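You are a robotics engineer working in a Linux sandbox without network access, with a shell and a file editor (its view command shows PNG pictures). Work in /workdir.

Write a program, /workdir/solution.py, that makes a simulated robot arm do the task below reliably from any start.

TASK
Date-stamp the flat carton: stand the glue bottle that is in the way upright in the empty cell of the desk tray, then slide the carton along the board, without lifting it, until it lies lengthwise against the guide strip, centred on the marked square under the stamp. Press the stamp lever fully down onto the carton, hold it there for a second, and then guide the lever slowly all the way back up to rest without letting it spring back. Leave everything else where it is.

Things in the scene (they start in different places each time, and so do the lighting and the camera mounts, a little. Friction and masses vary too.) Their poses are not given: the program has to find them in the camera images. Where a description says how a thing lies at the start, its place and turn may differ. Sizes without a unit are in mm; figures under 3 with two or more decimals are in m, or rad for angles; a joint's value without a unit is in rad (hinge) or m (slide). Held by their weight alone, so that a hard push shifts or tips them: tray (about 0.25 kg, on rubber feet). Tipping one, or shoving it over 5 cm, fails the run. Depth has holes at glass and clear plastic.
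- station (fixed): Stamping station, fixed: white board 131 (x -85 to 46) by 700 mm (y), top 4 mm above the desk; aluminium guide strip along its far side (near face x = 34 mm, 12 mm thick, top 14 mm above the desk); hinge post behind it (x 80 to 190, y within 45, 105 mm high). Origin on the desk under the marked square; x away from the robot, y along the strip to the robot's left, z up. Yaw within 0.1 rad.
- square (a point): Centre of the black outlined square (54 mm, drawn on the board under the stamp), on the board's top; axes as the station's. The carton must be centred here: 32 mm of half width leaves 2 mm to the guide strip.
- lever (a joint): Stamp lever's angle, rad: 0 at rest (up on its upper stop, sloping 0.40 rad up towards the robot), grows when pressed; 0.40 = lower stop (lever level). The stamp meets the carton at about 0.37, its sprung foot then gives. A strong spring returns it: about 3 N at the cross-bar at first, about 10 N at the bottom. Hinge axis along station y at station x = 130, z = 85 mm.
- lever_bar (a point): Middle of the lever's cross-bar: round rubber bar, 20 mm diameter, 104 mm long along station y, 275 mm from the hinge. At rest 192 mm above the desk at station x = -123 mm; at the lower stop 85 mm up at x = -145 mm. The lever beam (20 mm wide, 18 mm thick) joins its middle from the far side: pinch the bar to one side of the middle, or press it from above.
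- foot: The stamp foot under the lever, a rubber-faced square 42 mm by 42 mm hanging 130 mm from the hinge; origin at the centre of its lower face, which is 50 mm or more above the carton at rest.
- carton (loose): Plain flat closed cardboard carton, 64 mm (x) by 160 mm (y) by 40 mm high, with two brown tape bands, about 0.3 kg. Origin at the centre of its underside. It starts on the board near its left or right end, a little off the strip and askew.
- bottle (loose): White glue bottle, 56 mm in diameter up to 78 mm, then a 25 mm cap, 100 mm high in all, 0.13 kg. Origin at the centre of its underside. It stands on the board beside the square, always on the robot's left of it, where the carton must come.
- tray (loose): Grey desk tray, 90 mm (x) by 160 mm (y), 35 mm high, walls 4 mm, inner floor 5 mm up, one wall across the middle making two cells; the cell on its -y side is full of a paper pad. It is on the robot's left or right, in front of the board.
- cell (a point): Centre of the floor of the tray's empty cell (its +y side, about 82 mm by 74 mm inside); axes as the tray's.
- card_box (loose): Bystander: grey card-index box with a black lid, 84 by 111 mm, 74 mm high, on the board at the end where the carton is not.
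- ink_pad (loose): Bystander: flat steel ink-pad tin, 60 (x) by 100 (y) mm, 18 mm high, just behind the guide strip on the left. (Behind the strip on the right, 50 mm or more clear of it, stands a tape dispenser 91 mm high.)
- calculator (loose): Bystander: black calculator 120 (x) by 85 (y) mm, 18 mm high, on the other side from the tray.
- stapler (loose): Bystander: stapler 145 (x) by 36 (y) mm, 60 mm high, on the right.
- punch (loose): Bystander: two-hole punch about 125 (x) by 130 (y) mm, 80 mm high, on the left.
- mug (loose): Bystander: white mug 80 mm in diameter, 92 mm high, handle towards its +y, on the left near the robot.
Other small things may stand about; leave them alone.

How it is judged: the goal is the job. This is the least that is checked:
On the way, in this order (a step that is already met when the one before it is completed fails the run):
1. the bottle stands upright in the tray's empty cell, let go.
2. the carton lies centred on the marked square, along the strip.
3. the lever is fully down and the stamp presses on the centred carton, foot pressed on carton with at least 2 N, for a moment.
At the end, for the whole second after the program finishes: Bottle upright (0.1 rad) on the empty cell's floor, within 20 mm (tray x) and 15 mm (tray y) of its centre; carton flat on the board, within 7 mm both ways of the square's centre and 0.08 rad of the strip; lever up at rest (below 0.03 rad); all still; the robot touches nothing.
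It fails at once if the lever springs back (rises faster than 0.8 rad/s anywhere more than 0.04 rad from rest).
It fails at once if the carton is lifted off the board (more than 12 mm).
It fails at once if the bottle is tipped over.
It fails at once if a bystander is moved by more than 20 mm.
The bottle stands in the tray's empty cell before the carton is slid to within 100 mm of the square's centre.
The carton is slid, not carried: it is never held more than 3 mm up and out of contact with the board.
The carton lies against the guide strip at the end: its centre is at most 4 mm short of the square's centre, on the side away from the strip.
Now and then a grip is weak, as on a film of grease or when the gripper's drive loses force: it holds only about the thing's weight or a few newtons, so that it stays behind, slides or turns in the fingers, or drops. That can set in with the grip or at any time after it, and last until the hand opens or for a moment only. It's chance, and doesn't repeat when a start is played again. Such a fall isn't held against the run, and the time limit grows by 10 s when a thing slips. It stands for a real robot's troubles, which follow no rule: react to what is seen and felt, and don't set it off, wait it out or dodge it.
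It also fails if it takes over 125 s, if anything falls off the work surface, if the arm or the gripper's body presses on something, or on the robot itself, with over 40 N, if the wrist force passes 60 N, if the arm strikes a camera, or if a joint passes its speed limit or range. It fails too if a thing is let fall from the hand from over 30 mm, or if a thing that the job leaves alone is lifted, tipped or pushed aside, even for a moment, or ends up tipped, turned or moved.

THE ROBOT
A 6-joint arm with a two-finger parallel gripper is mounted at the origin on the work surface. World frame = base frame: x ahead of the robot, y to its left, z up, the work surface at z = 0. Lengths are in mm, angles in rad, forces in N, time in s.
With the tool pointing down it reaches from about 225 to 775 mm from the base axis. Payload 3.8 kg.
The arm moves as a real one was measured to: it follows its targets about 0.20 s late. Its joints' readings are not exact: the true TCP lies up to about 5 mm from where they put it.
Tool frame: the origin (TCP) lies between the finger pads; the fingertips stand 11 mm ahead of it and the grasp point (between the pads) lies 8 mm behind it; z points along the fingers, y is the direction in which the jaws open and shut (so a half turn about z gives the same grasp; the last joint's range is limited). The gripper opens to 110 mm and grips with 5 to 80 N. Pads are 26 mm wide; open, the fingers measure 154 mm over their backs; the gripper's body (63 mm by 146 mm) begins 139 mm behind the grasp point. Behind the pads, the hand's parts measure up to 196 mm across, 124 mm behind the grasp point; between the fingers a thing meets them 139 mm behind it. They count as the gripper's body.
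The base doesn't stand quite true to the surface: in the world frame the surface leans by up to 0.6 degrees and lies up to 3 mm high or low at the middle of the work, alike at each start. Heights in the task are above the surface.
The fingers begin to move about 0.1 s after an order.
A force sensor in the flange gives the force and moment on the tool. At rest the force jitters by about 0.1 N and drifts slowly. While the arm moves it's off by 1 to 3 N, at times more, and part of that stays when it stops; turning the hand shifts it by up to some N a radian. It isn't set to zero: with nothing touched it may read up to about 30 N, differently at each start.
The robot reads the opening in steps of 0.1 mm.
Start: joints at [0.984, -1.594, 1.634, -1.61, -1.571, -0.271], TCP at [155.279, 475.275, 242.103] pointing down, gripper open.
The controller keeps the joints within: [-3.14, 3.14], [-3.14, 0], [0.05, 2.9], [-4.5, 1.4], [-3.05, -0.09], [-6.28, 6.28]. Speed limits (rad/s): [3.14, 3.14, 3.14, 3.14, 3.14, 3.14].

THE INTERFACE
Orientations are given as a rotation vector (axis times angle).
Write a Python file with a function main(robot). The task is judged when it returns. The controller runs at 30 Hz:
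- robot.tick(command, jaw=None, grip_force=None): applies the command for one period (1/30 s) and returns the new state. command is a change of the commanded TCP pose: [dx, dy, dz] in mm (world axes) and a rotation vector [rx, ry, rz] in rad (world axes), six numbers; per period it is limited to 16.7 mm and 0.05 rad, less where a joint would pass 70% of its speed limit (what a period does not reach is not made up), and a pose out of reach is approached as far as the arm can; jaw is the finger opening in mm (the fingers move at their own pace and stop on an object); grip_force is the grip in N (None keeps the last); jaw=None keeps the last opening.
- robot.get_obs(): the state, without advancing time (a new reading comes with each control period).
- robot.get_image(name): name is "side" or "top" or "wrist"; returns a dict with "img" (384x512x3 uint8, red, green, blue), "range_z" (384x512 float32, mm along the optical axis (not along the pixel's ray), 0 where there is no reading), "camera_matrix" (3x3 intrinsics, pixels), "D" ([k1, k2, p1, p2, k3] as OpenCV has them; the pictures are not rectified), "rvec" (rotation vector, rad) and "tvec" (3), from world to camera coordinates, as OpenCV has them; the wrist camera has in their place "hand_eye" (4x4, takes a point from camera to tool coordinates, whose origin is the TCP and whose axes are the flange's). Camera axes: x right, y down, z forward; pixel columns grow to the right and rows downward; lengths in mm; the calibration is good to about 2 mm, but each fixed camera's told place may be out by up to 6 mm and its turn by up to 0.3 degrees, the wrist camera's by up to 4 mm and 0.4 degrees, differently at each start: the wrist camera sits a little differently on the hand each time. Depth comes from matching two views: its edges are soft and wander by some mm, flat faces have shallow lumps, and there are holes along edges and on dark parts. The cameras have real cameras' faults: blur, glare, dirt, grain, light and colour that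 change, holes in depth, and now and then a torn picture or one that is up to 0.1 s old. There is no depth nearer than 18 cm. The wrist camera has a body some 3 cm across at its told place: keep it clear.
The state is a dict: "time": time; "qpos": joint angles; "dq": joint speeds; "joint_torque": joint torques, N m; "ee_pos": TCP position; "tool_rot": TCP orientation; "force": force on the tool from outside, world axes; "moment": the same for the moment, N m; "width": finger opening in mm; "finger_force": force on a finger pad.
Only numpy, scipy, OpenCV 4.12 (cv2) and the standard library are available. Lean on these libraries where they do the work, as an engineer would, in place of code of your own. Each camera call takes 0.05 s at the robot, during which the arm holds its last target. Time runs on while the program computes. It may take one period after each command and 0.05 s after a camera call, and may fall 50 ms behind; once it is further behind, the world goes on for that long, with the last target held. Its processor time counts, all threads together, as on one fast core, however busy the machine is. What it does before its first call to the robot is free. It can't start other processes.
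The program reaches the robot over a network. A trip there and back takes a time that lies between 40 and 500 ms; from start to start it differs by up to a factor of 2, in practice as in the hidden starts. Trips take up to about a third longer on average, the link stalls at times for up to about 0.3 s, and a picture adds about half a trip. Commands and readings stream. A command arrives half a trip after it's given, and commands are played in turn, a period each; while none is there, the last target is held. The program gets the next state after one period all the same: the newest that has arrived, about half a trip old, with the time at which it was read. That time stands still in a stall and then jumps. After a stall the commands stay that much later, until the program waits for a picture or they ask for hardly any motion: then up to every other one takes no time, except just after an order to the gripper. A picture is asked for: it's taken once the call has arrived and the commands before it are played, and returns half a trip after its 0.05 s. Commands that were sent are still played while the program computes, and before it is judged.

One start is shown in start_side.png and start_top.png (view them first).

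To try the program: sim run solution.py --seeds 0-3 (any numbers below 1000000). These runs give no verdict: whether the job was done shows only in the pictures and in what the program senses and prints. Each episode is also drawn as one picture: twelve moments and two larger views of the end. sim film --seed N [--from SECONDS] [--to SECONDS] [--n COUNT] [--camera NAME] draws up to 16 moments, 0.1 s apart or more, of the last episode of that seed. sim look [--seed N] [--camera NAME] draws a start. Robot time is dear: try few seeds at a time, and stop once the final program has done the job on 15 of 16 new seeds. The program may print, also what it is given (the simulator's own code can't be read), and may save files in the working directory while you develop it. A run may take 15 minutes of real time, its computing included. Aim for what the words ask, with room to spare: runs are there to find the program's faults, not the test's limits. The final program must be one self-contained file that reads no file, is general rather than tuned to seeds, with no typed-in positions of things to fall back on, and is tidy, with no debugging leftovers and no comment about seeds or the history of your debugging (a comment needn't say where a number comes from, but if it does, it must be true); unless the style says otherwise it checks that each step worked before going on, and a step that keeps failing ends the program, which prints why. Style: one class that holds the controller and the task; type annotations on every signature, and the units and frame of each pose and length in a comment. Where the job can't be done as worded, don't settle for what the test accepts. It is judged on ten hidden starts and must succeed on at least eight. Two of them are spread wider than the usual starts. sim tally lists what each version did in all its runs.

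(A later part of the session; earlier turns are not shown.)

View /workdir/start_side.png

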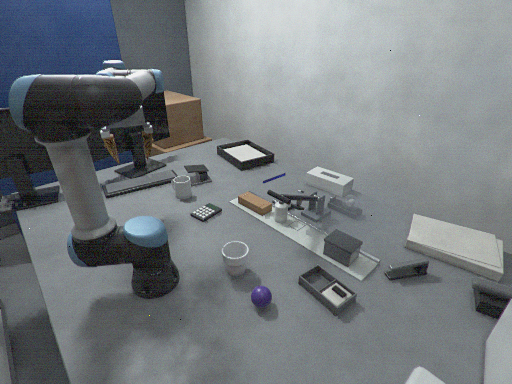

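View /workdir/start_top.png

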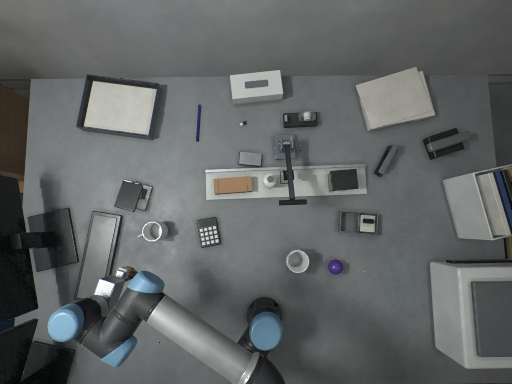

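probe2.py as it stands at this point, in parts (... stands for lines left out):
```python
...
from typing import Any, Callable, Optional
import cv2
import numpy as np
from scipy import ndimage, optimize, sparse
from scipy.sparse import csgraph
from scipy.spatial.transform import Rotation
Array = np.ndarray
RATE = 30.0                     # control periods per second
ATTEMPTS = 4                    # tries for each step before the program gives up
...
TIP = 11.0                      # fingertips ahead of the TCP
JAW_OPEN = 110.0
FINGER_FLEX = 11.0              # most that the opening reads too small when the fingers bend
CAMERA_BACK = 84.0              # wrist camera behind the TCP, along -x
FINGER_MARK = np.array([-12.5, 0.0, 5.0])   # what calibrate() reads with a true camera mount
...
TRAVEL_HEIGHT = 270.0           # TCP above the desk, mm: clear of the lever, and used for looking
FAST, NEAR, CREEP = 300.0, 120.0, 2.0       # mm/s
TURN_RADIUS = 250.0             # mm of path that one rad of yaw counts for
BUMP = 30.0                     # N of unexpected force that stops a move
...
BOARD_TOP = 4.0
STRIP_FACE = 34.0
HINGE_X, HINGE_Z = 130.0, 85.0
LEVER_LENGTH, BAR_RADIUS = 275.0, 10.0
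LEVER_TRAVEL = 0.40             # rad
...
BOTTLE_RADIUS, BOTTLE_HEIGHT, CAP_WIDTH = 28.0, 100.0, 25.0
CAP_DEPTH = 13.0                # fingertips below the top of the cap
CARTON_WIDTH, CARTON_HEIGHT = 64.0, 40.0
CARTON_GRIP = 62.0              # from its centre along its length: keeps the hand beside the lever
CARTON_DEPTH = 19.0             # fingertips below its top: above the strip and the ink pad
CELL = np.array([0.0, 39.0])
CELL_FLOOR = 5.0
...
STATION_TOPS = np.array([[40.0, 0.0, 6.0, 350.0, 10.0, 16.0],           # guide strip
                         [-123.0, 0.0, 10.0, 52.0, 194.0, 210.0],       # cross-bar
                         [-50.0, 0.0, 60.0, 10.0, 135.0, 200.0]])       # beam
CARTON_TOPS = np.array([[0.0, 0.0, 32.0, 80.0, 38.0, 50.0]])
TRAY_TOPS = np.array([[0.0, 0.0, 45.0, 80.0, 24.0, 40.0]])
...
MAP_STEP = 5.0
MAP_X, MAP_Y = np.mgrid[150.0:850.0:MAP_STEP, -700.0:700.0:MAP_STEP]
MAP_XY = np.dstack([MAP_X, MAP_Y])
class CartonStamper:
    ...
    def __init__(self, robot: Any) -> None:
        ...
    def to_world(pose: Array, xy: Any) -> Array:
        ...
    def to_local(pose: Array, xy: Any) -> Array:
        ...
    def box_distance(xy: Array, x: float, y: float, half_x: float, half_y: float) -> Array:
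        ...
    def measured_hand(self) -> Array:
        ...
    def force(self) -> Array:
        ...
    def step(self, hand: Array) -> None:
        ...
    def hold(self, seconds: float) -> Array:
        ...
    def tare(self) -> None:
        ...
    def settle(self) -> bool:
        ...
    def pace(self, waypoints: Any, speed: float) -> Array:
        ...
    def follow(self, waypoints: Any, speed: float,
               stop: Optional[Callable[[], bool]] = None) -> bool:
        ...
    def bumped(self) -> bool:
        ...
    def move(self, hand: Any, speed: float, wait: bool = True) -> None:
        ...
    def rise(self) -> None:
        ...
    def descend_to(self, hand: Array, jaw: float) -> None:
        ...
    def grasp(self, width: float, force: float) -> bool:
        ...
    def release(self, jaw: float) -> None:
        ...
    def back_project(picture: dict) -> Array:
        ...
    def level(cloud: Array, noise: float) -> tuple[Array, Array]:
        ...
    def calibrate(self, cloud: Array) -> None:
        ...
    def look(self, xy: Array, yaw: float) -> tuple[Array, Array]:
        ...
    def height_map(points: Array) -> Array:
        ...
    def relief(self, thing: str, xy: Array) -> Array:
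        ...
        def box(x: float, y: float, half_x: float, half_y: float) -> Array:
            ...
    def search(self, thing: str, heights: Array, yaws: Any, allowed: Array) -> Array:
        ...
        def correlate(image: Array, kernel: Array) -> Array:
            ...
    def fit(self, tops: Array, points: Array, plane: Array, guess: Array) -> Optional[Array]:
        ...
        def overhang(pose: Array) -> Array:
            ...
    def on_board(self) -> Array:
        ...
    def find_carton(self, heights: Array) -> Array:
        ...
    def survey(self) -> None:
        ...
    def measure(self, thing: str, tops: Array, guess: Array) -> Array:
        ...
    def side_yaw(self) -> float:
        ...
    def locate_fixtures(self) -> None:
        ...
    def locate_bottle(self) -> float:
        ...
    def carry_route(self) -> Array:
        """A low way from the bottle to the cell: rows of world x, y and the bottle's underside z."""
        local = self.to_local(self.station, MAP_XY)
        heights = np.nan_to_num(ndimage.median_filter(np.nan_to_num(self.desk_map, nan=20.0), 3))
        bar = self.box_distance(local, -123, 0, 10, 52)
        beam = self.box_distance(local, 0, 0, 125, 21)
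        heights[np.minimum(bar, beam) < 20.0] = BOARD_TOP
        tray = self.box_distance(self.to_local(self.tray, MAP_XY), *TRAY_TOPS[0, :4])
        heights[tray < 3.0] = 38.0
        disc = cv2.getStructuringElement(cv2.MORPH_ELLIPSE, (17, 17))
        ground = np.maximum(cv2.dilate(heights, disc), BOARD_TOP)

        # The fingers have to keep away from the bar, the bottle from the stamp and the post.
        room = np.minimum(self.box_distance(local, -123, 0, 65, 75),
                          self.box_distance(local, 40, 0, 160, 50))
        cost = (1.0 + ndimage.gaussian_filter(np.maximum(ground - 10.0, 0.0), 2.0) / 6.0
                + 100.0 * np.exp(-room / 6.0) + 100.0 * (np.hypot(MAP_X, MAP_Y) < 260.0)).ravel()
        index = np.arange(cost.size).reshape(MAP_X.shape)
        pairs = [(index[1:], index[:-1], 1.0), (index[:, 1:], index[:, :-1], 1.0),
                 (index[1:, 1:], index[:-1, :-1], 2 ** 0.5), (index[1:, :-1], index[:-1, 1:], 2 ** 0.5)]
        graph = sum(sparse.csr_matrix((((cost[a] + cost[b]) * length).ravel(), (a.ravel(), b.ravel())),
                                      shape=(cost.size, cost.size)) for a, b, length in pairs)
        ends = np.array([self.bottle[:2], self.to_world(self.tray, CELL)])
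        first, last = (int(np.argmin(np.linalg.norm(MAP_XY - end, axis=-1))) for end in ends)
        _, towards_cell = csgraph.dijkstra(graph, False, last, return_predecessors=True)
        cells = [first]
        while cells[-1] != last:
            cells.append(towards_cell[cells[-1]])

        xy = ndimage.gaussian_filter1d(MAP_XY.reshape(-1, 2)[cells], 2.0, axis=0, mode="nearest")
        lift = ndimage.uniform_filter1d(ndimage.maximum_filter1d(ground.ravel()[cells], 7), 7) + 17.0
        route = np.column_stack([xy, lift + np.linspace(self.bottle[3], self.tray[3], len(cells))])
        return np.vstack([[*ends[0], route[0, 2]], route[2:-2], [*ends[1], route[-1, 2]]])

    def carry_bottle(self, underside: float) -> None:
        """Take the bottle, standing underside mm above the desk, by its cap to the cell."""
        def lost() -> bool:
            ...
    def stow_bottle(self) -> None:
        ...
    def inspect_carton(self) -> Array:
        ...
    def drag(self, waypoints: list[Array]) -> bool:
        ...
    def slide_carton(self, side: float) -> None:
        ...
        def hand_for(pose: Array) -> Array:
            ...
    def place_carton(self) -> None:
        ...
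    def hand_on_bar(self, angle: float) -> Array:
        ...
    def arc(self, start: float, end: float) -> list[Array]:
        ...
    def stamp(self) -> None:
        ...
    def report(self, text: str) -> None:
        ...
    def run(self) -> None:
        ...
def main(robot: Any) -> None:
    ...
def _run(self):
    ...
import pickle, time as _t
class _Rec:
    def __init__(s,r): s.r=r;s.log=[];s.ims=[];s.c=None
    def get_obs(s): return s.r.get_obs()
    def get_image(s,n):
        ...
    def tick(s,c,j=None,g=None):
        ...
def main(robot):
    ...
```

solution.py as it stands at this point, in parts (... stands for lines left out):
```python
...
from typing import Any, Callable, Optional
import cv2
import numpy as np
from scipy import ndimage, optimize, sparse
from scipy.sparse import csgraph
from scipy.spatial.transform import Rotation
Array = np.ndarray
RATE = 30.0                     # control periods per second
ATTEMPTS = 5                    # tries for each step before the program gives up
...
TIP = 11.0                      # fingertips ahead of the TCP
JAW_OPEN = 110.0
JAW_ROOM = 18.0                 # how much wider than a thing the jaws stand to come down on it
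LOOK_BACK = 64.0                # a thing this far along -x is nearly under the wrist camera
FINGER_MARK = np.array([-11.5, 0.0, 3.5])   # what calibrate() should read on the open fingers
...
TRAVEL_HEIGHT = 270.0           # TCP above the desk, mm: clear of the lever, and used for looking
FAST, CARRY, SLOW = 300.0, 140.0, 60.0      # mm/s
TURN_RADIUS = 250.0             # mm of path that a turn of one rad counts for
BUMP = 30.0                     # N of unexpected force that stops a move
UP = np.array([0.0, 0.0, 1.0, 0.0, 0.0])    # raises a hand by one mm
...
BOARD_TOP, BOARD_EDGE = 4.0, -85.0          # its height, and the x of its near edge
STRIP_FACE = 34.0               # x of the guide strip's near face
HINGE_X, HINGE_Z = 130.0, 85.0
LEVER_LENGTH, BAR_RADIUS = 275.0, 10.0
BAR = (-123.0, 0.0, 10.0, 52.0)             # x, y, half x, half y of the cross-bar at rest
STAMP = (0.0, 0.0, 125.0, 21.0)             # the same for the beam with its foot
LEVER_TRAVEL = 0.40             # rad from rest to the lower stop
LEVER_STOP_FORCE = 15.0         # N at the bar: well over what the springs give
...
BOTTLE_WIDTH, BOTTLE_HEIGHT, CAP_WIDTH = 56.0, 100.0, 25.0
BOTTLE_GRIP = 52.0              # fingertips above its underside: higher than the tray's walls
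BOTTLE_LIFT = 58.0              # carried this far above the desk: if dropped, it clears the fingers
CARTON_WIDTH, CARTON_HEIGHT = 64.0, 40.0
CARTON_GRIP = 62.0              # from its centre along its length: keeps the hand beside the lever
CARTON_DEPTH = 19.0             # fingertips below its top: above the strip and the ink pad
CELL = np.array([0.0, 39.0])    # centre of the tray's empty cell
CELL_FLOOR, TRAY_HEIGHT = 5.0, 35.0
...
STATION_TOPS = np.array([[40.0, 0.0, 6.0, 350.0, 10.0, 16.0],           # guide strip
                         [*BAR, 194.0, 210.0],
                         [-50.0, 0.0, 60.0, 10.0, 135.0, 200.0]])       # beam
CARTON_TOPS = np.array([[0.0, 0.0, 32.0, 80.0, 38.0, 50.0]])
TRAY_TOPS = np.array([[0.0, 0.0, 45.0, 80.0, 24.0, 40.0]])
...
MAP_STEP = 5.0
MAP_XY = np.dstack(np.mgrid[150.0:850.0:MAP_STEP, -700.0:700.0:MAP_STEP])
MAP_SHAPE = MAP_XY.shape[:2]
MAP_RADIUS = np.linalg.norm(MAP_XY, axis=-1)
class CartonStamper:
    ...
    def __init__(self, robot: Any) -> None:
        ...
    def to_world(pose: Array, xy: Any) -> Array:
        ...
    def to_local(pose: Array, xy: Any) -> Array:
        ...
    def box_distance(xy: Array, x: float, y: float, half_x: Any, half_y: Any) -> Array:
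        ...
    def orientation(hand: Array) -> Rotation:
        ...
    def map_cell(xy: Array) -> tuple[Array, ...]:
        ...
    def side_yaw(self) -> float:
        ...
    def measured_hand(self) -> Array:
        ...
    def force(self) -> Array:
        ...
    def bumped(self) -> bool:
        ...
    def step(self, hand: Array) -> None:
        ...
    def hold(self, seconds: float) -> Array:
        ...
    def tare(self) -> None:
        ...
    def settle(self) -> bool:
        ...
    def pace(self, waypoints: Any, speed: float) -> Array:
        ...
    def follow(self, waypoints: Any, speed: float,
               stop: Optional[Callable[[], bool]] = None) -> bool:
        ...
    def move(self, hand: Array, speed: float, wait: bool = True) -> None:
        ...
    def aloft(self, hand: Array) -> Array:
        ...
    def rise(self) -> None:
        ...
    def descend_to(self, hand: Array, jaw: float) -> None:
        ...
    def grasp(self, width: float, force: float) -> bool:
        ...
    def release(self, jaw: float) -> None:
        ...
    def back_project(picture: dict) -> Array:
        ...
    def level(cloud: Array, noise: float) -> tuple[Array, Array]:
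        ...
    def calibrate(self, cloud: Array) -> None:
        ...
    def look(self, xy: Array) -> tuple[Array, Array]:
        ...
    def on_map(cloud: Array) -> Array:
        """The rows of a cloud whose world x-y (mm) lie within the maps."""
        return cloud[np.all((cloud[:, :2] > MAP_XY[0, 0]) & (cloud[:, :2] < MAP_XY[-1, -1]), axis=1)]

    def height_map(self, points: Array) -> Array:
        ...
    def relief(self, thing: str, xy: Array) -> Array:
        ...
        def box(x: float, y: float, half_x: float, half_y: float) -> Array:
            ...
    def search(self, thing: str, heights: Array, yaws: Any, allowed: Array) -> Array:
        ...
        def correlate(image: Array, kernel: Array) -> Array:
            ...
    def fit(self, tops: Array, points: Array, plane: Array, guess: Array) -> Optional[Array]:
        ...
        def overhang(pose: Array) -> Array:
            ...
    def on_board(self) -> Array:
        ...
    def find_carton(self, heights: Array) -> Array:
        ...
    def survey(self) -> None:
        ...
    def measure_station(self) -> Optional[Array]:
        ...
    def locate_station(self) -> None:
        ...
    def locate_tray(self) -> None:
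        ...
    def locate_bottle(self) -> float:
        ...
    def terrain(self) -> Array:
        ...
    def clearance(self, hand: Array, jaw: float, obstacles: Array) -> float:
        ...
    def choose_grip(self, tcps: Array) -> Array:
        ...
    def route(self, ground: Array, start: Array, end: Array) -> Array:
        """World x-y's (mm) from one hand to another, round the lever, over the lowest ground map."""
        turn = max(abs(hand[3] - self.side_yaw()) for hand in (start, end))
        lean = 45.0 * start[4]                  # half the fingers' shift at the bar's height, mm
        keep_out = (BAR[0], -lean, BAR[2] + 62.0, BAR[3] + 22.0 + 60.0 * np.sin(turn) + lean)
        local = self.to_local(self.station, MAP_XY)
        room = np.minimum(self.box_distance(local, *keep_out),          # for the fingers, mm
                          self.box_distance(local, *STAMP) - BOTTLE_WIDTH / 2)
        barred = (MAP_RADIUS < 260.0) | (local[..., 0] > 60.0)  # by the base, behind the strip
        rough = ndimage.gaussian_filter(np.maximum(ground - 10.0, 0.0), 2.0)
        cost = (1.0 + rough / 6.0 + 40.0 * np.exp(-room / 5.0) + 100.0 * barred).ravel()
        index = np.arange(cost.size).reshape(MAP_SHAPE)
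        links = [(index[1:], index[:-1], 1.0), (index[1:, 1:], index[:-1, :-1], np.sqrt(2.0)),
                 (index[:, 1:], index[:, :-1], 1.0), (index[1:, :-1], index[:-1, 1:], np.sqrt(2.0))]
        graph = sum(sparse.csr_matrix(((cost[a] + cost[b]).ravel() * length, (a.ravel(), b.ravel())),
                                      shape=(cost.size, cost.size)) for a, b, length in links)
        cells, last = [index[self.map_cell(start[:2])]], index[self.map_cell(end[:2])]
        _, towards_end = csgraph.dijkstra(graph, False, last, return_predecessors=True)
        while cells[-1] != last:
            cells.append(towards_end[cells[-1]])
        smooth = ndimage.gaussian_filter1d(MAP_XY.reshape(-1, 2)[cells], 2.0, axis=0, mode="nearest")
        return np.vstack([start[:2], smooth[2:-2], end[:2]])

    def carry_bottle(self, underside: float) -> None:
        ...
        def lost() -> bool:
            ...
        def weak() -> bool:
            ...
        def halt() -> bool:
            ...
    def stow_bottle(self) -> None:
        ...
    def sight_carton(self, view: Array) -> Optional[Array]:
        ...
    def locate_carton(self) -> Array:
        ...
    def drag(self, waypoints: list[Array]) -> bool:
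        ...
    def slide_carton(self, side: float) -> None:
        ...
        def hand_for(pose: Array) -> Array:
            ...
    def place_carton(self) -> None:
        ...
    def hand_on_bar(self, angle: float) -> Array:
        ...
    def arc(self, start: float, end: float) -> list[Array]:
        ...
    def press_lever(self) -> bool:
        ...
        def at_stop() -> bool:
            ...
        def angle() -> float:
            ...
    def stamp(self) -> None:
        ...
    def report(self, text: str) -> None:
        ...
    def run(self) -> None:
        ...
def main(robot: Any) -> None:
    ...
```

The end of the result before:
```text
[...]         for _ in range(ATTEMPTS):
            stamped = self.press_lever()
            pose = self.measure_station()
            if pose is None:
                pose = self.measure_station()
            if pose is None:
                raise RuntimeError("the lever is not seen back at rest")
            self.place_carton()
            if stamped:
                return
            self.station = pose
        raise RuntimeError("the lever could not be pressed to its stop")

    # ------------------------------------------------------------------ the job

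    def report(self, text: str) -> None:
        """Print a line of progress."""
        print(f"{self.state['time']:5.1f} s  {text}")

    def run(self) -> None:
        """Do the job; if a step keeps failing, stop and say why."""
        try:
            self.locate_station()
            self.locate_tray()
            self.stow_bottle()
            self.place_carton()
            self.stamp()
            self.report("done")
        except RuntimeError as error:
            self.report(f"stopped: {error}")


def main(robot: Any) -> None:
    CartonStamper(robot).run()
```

```bash
cd /workdir; python3 - <<'E'
s=open('solution.py').read()
def rep(a,b):
    global s
    assert s.count(a)==1,a
    s=s.replace(a,b)
rep('''        return cloud[np.all((cloud[:, :2] > MAP_XY[0, 0]) & (cloud[:, :2] < MAP_XY[-1, -1]), axis=1)]
''','''        xy = cloud[:, :2]
        return cloud[np.all((xy > MAP_XY[0, 0]) & (xy < MAP_XY[-1, -1]), axis=1)]
''')
rep('''"""World x-y's (mm) from one hand to another, round the lever, over the lowest ground map."""''','''"""World x-y's (mm) from one hand to another: round the lever, over a map's low ground."""''')
rep('''        graph = sum(sparse.csr_matrix(((cost[a] + cost[b]).ravel() * length, (a.ravel(), b.ravel())),
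                                      shape=(cost.size, cost.size)) for a, b, length in links)
''','''        graph = sum(sparse.csr_matrix(((cost[a] + cost[b]).ravel() * span, (a.ravel(), b.ravel())),
                                      shape=(cost.size, cost.size)) for a, b, span in links)
''')
rep('''        smooth = ndimage.gaussian_filter1d(MAP_XY.reshape(-1, 2)[cells], 2.0, axis=0, mode="nearest")
        return np.vstack([start[:2], smooth[2:-2], end[:2]])
''','''        xy = ndimage.gaussian_filter1d(MAP_XY.reshape(-1, 2)[cells], 2.0, axis=0, mode="nearest")
        return np.vstack([start[:2], xy[2:-2], end[:2]])
''')
open('solution.py','w').write(s)
E
awk 'length>100' solution.py; python3 off4.py >/dev/null && sim run solution.py --seeds 101-104
```

```text
seed 101: ran (63.79 s, 1.27 s of it while the program computed)
  peaks (forces smoothed over 0.04 s; joint_speed as a share of its limit): {'wrist_N': 21.18, 'joint_speed': 0.35}
  printed:
     11.0 s  bottle [216.6 341.2] mm from the cell, 4.0 mm up
     26.8 s  bottle [-0.4 -0.8] mm from the cell, 4.4 mm up
     28.9 s  carton at -26.5, -239.4 mm, -0.051 rad from the square
     41.4 s  carton at 1.6, 0.6 mm, 0.005 rad from the square
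     53.7 s  lever held at 0.422 rad with 21.3 N
     62.2 s  carton at 0.4, 0.5 mm, 0.004 rad from the square
     62.2 s  done
seed 102: ran (62.44 s, 1.32 s of it while the program computed)
  peaks (forces smoothed over 0.04 s; joint_speed as a share of its limit): {'wrist_N': 23.15, 'joint_speed': 0.34}
  printed:
     10.4 s  bottle [ 186.7 -119.5] mm from the cell, 3.9 mm up
     24.0 s  bottle [0.2 0.4] mm from the cell, 4.4 mm up
     27.3 s  carton at -25.8, -239.0 mm, 0.031 rad from the square
     39.8 s  carton at 1.2, 0.8 mm, 0.011 rad from the square
     52.0 s  lever held at 0.419 rad with 22.6 N
     60.8 s  carton at 0.0, 0.4 mm, 0.007 rad from the square
     60.8 s  done
seed 103: ran (66.53 s, 1.45 s of it while the program computed)
  peaks (forces smoothed over 0.04 s; joint_speed as a share of its limit): {'wrist_N': 23.77, 'joint_speed': 0.36}
  printed:
     11.7 s  bottle [ 291.6 -272.5] mm from the cell, 4.2 mm up
     26.9 s  bottle [0.  1.2] mm from the cell, 4.5 mm up
     29.6 s  carton at -22.4, 217.4 mm, 0.024 rad from the square
     43.5 s  carton at 1.7, -0.1 mm, -0.003 rad from the square
     56.0 s  lever held at 0.421 rad with 22.6 N
     64.9 s  carton at 0.6, -0.3 mm, 0.002 rad from the square
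     64.9 s  done
seed 104: ran (67.23 s, 1.43 s of it while the program computed)
  peaks (forces smoothed over 0.04 s; joint_speed as a share of its limit): {'wrist_N': 23.91, 'joint_speed': 0.35}
  printed:
     11.2 s  bottle [232.2 238. ] mm from the cell, 3.6 mm up
     26.6 s  bottle [ 0.1 -0.9] mm from the cell, 3.8 mm up
     29.8 s  carton at -26.8, 235.4 mm, -0.036 rad from the square
     44.0 s  carton at 2.1, -0.6 mm, -0.000 rad from the square
     56.9 s  lever held at 0.427 rad with 23.0 N
     65.5 s  carton at 0.9, -0.6 mm, 0.002 rad from the square
     65.5 s  done
seed 101 drawn, picture: /workdir/pics/film_24_101.png
seed 102 drawn, picture: /workdir/pics/film_24_102.png
seed 103 drawn, picture: /workdir/pics/film_24_103.png
seed 104 drawn, picture: /workdir/pics/film_24_104.png
4 run
```

View /workdir/pics/film_24_102.png

```bash
cd /workdir; sim film --seed 102 --from 45 --to 56 --n 12 --camera side; sim tally
```

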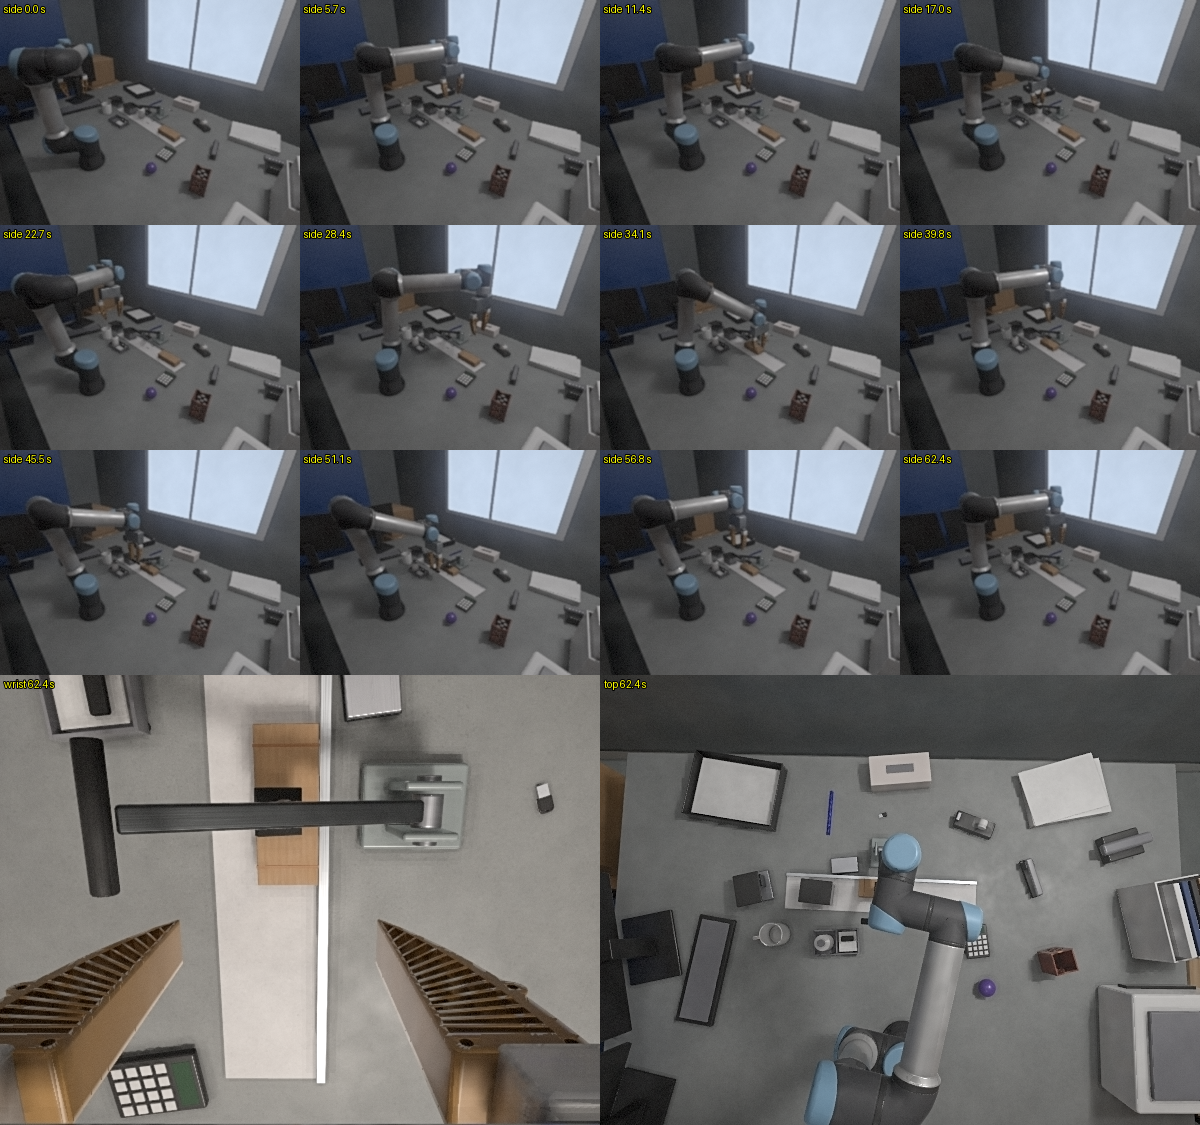

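```text
picture: /workdir/pics/part_2_102.png
version 1, probe0.py: 1 runs, on seeds 0; peak wrist force 0 N, highest fall 0 mm, largest shift of a thing to be left alone 0 mm
version 2, probe1.py: 3 runs, on seeds 3-5; peak wrist force 2 N, highest fall 0 mm, largest shift of a thing to be left alone 1 mm
version 3, dev.py: 1 runs, on seeds 3; peak wrist force 4 N, highest fall 0 mm, largest shift of a thing to be left alone 1 mm
version 4, dev.py: 1 runs, on seeds 3; peak wrist force 25 N, highest fall 0 mm, largest shift of a thing to be left alone 1 mm
version 5, dev.py: 1 runs, on seeds 5; peak wrist force 17 N, highest fall 0 mm, largest shift of a thing to be left alone 0 mm
version 6, probe2.py: 1 runs, on seeds 4; peak wrist force 25 N, highest fall 3 mm, largest shift of a thing to be left alone 0 mm
version 7, dev.py: 1 runs, on seeds 3; peak wrist force 22 N, highest fall 0 mm, largest shift of a thing to be left alone 1 mm
version 8, dev.py: 4 runs, on seeds 10-13; peak wrist force 23 N, highest fall 0 mm, largest shift of a thing to be left alone 1 mm
version 9, dev.py: 5 runs, on seeds 14-18; peak wrist force 25 N, highest fall 0 mm, largest shift of a thing to be left alone 2 mm
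version 10, faultA.py: 1 runs, on seeds 19; peak wrist force 19 N, highest fall 0 mm, largest shift of a thing to be left alone 0 mm
version 11, faultB.py: 1 runs, on seeds 20; peak wrist force 23 N, highest fall 21 mm, largest shift of a thing to be left alone 1 mm
version 12, solution.py as it stands: 4 runs, on seeds 101-104; peak wrist force 24 N, highest fall 0 mm, largest shift of a thing to be left alone 1 mm
```

```bash
cd /workdir; sim run solution.py --seeds 105-110 | grep -v drawn
```

```text
seed 105: ran (59.64 s, 1.34 s of it while the program computed)
  peaks (forces smoothed over 0.04 s; joint_speed as a share of its limit): {'wrist_N': 23.23, 'joint_speed': 0.35}
  printed:
      9.3 s  bottle [195.9 -74.3] mm from the cell, 4.0 mm up
     22.2 s  bottle [-0.4  0.2] mm from the cell, 4.3 mm up
     25.3 s  carton at -43.5, -222.9 mm, 0.038 rad from the square
     37.3 s  carton at 1.4, 0.6 mm, 0.008 rad from the square
     49.8 s  lever held at 0.423 rad with 22.4 N
     58.1 s  carton at 0.2, 0.0 mm, 0.002 rad from the square
     58.1 s  done
seed 106: ran (62.33 s, 1.32 s of it while the program computed)
  peaks (forces smoothed over 0.04 s; joint_speed as a share of its limit): {'wrist_N': 21.51, 'joint_speed': 0.35}
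  printed:
     10.1 s  bottle [ 229.  -249.2] mm from the cell, 3.8 mm up
     24.2 s  bottle [-0.4  0.4] mm from the cell, 4.1 mm up
     26.4 s  carton at -21.2, 220.3 mm, -0.123 rad from the square
     40.1 s  carton at 1.6, -0.4 mm, -0.002 rad from the square
     52.5 s  lever held at 0.423 rad with 20.8 N
     60.7 s  carton at 0.6, -0.7 mm, 0.005 rad from the square
     60.7 s  done
seed 107: ran (65.07 s, 1.23 s of it while the program computed)
  peaks (forces smoothed over 0.04 s; joint_speed as a share of its limit): {'wrist_N': 22.26, 'joint_speed': 0.34}
  printed:
     11.2 s  bottle [225.9 452. ] mm from the cell, 3.6 mm up
     27.4 s  bottle [-1.8 -0.7] mm from the cell, 3.9 mm up
     29.6 s  carton at -35.2, -223.8 mm, 0.197 rad from the square
     42.4 s  carton at 1.9, -0.2 mm, 0.002 rad from the square
     54.9 s  lever held at 0.425 rad with 21.3 N
     63.5 s  carton at 0.8, 0.7 mm, 0.001 rad from the square
     63.5 s  done
seed 108: ran (69.33 s, 1.38 s of it while the program computed)
  peaks (forces smoothed over 0.04 s; joint_speed as a share of its limit): {'wrist_N': 18.78, 'joint_speed': 0.36}
  printed:
     10.3 s  bottle [179.9 327.7] mm from the cell, 4.1 mm up
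     15.5 s  lost hold of the bottle
     18.3 s  bottle [171.1 333.9] mm from the cell, 3.9 mm up
     32.9 s  bottle [ 0.  -0.5] mm from the cell, 4.5 mm up
     34.8 s  carton at -30.8, -228.8 mm, 0.158 rad from the square
     46.8 s  carton at 1.9, -0.3 mm, 0.004 rad from the square
     59.5 s  lever held at 0.426 rad with 18.1 N
     67.7 s  carton at 0.7, 0.2 mm, 0.002 rad from the square
     67.7 s  done
seed 109: ran (68.49 s, 1.38 s of it while the program computed)
  peaks (forces smoothed over 0.04 s; joint_speed as a share of its limit): {'wrist_N': 22.21, 'joint_speed': 0.34}
  printed:
     11.8 s  bottle [178.8 474.8] mm from the cell, 3.9 mm up
     28.5 s  bottle [ 0.9 -1.4] mm from the cell, 4.4 mm up
     32.4 s  carton at -25.6, 221.5 mm, 0.004 rad from the square
     45.9 s  carton at 1.5, -0.4 mm, -0.004 rad from the square
     58.3 s  lever held at 0.423 rad with 21.6 N
     66.8 s  carton at 0.6, -0.5 mm, -0.006 rad from the square
     66.8 s  done
seed 110: ran (64.79 s, 1.43 s of it while the program computed)
  peaks (forces smoothed over 0.04 s; joint_speed as a share of its limit): {'wrist_N': 22.43, 'joint_speed': 0.35}
  printed:
     10.7 s  bottle [ 211.4 -276. ] mm from the cell, 3.6 mm up
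     25.2 s  bottle [-0.1  0.6] mm from the cell, 4.1 mm up
     27.5 s  carton at -37.9, 256.1 mm, -0.001 rad from the square
     42.0 s  carton at 2.1, -0.7 mm, 0.001 rad from the square
     54.6 s  lever held at 0.425 rad with 21.5 N
     63.2 s  carton at 1.2, -0.6 mm, 0.003 rad from the square
     63.2 s  done
6 run
```

```bash
cd /workdir; sim film --seed 108 --from 13.6 --to 16 --n 16 --camera wrist | sed 's/picture: //' | xargs -I{} cp {} pics/t.png
```

View /workdir/pics/t.png

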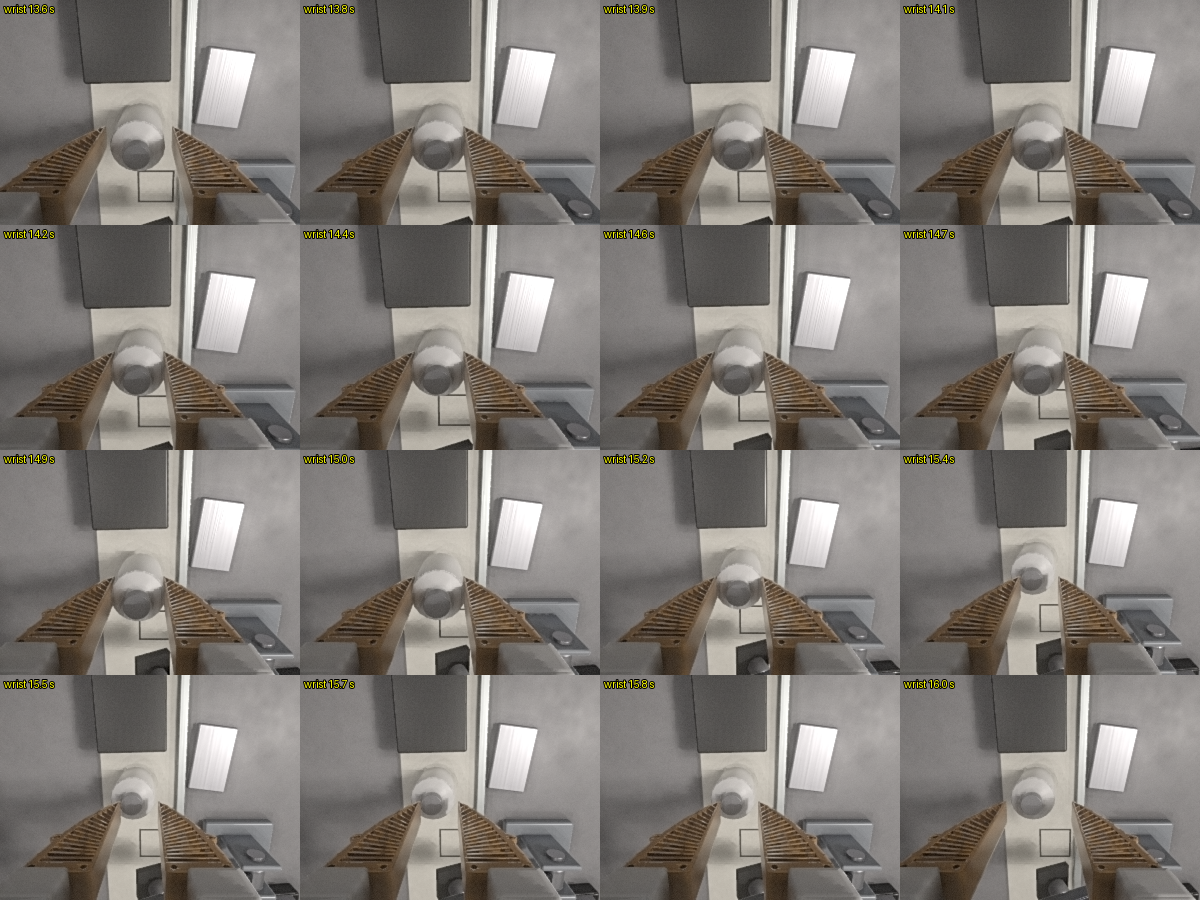

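```bash
cd /workdir; sim run solution.py --seeds 111-116 | grep -v drawn; sim tally | tail -1
```

```text
seed 111: ran (66.21 s, 1.43 s of it while the program computed)
  peaks (forces smoothed over 0.04 s; joint_speed as a share of its limit): {'wrist_N': 21.91, 'joint_speed': 0.35}
  printed:
     10.7 s  bottle [171.6 350.9] mm from the cell, 3.7 mm up
     26.3 s  bottle [-0.8 -1. ] mm from the cell, 4.3 mm up
     29.6 s  carton at -17.8, 225.5 mm, -0.037 rad from the square
     43.7 s  carton at 2.1, -0.6 mm, 0.003 rad from the square
     56.3 s  lever held at 0.423 rad with 20.7 N
     64.6 s  carton at 0.8, -0.4 mm, 0.008 rad from the square
     64.6 s  done
seed 112: ran (80.42 s, 1.48 s of it while the program computed)
  peaks (forces smoothed over 0.04 s; joint_speed as a share of its limit): {'wrist_N': 19.95, 'joint_speed': 0.35}
  printed:
     12.6 s  bottle [171.2 467.3] mm from the cell, 3.7 mm up
     16.8 s  no firm grip on the bottle
     20.3 s  bottle [170.7 467.1] mm from the cell, 3.8 mm up
     37.6 s  bottle [-1.2 -0.7] mm from the cell, 4.0 mm up
     41.7 s  carton at -30.5, 228.9 mm, -0.094 rad from the square
     56.5 s  carton at 1.6, 0.0 mm, 0.000 rad from the square
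     69.8 s  lever held at 0.433 rad with 20.0 N
     78.8 s  carton at 0.3, -0.0 mm, 0.001 rad from the square
     78.8 s  done
seed 113: ran (60.67 s, 1.49 s of it while the program computed)
  peaks (forces smoothed over 0.04 s; joint_speed as a share of its limit): {'wrist_N': 19.0, 'joint_speed': 0.35}
  printed:
      9.7 s  bottle [ 167.2 -179.8] mm from the cell, 3.4 mm up
     22.8 s  bottle [1.2 0.8] mm from the cell, 4.2 mm up
     25.9 s  carton at -36.4, -226.7 mm, -0.133 rad from the square
     37.7 s  carton at 2.4, -2.4 mm, 0.003 rad from the square
     50.7 s  lever held at 0.431 rad with 18.7 N
     59.1 s  carton at 1.3, -2.9 mm, 0.003 rad from the square
     59.1 s  done
seed 114: ran (68.58 s, 1.39 s of it while the program computed)
  peaks (forces smoothed over 0.04 s; joint_speed as a share of its limit): {'wrist_N': 23.79, 'joint_speed': 0.36}
  printed:
     11.6 s  bottle [159.6 277.9] mm from the cell, 4.3 mm up
     27.3 s  bottle [-0.2 -1.1] mm from the cell, 4.5 mm up
     30.7 s  carton at -23.8, 232.7 mm, 0.004 rad from the square
     45.8 s  carton at 2.1, -0.8 mm, 0.000 rad from the square
     58.1 s  lever held at 0.420 rad with 22.9 N
     66.9 s  carton at 0.7, -0.5 mm, 0.001 rad from the square
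     66.9 s  done
seed 115: ran (66.6 s, 1.16 s of it while the program computed)
  peaks (forces smoothed over 0.04 s; joint_speed as a share of its limit): {'wrist_N': 22.6, 'joint_speed': 0.35}
  printed:
     11.3 s  bottle [ 192.8 -230.6] mm from the cell, 3.7 mm up
     27.1 s  bottle [-0.1  0.5] mm from the cell, 4.2 mm up
     30.7 s  carton at -33.6, -233.1 mm, -0.034 rad from the square
     43.9 s  carton at 2.3, 0.2 mm, 0.004 rad from the square
     56.2 s  lever held at 0.422 rad with 21.8 N
     65.0 s  carton at 1.0, 0.5 mm, 0.006 rad from the square
     65.0 s  done
seed 116: ran (62.84 s, 1.22 s of it while the program computed)
  peaks (forces smoothed over 0.04 s; joint_speed as a share of its limit): {'wrist_N': 21.76, 'joint_speed': 0.36}
  printed:
     10.8 s  bottle [123.3 345.4] mm from the cell, 3.5 mm up
     26.2 s  bottle [ 0.5 -0.2] mm from the cell, 4.1 mm up
     28.1 s  carton at -31.6, -231.4 mm, 0.023 rad from the square
     40.4 s  carton at 1.8, 0.3 mm, 0.002 rad from the square
     52.8 s  lever held at 0.423 rad with 21.1 N
     61.3 s  carton at 1.0, 0.7 mm, 0.005 rad from the square
     61.3 s  done
6 run
version 12, solution.py as it stands: 16 runs, on seeds 101-116; peak wrist force 24 N, highest fall 14 mm, largest shift of a thing to be left alone 1 mm
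```

```bash
cd /workdir; python3 -c "
import cv2,glob,numpy as np
t=[]
for s in range(101,117):
    a=cv2.imread(glob.glob('pics/film_*_%d.png'%s)[0]);w=cv2.resize(a[675:975,40:500],None,fx=.55,fy=.55,interpolation=cv2.INTER_AREA);p=cv2.resize(a[830:1010,730:1060],(302,165));x=np.hstack([w,p]);cv2.putText(x,str(s),(4,158),0,.6,(0,255,255),2);t.append(x)
t+=[t[0]*0]*2
cv2.imwrite('pics/t.png',np.vstack([np.hstack(t[i:i+3]) for i in range(0,18,3)]))"
mkdir -p /tmp/scratch; mv $(ls *.py *.txt *.sh | grep -v '^solution.py$') data /tmp/scratch/; rm -rf __pycache__; ls; sim tally | tail -1
```

View /workdir/pics/t.png

```text
pics
solution.py
start_side.png
start_top.png
version 12, solution.py as it stands: 16 runs, on seeds 101-116; peak wrist force 24 N, highest fall 14 mm, largest shift of a thing to be left alone 1 mm
```

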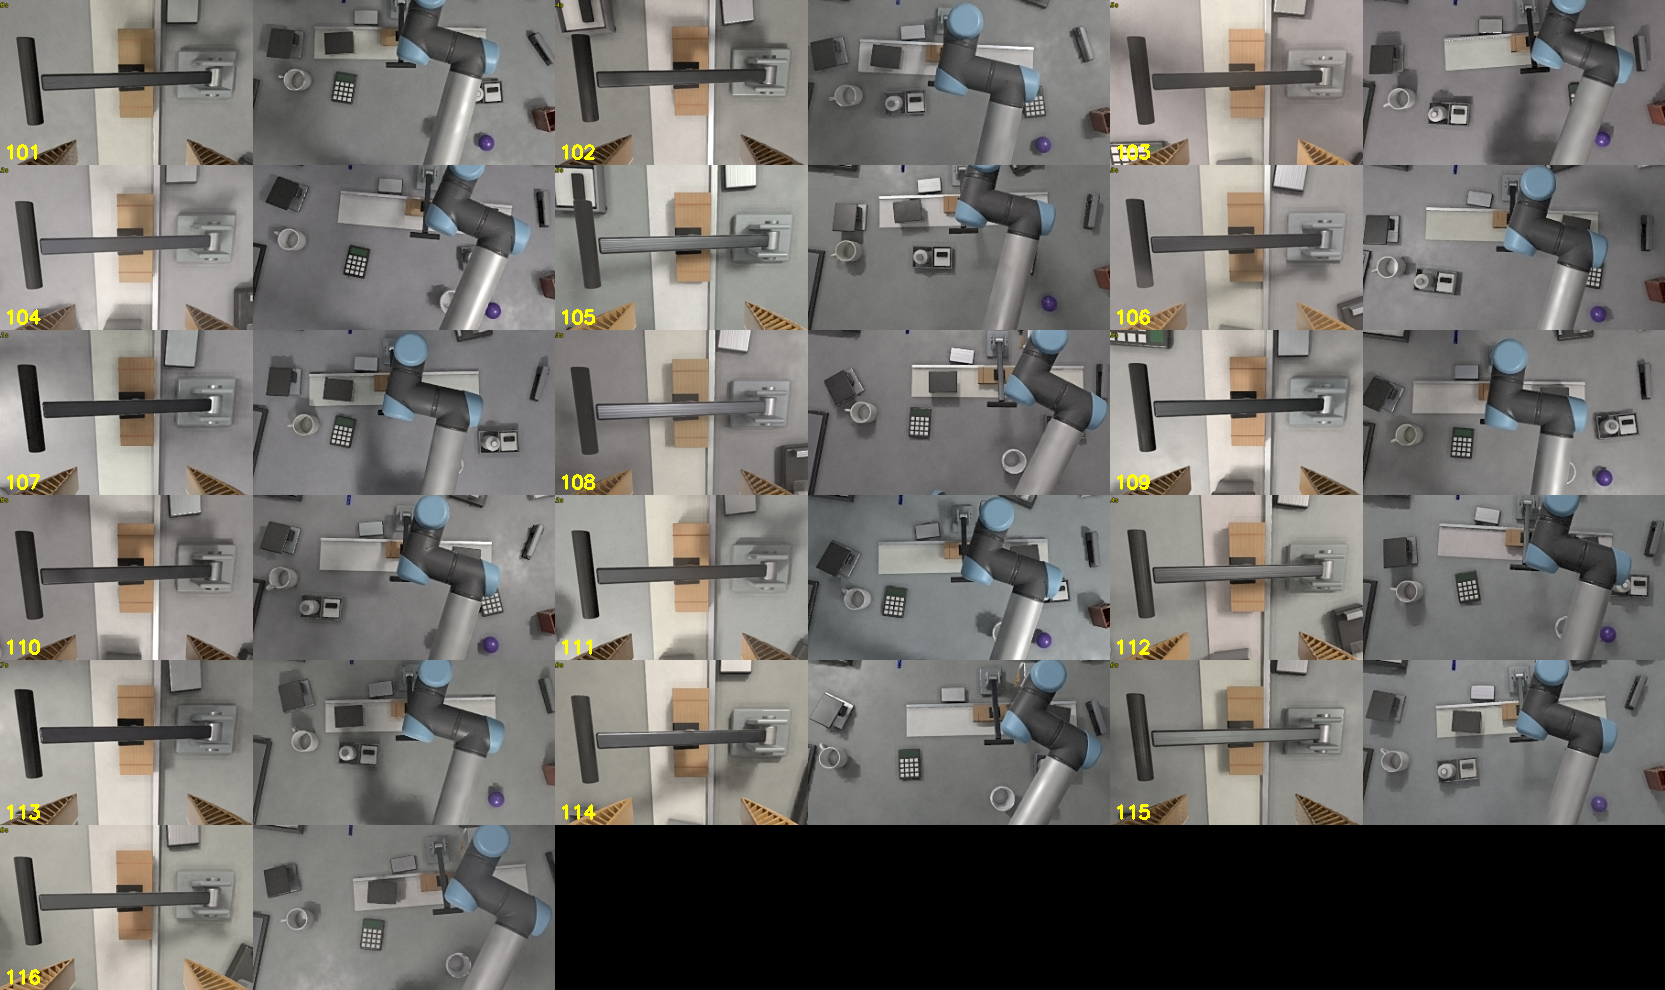

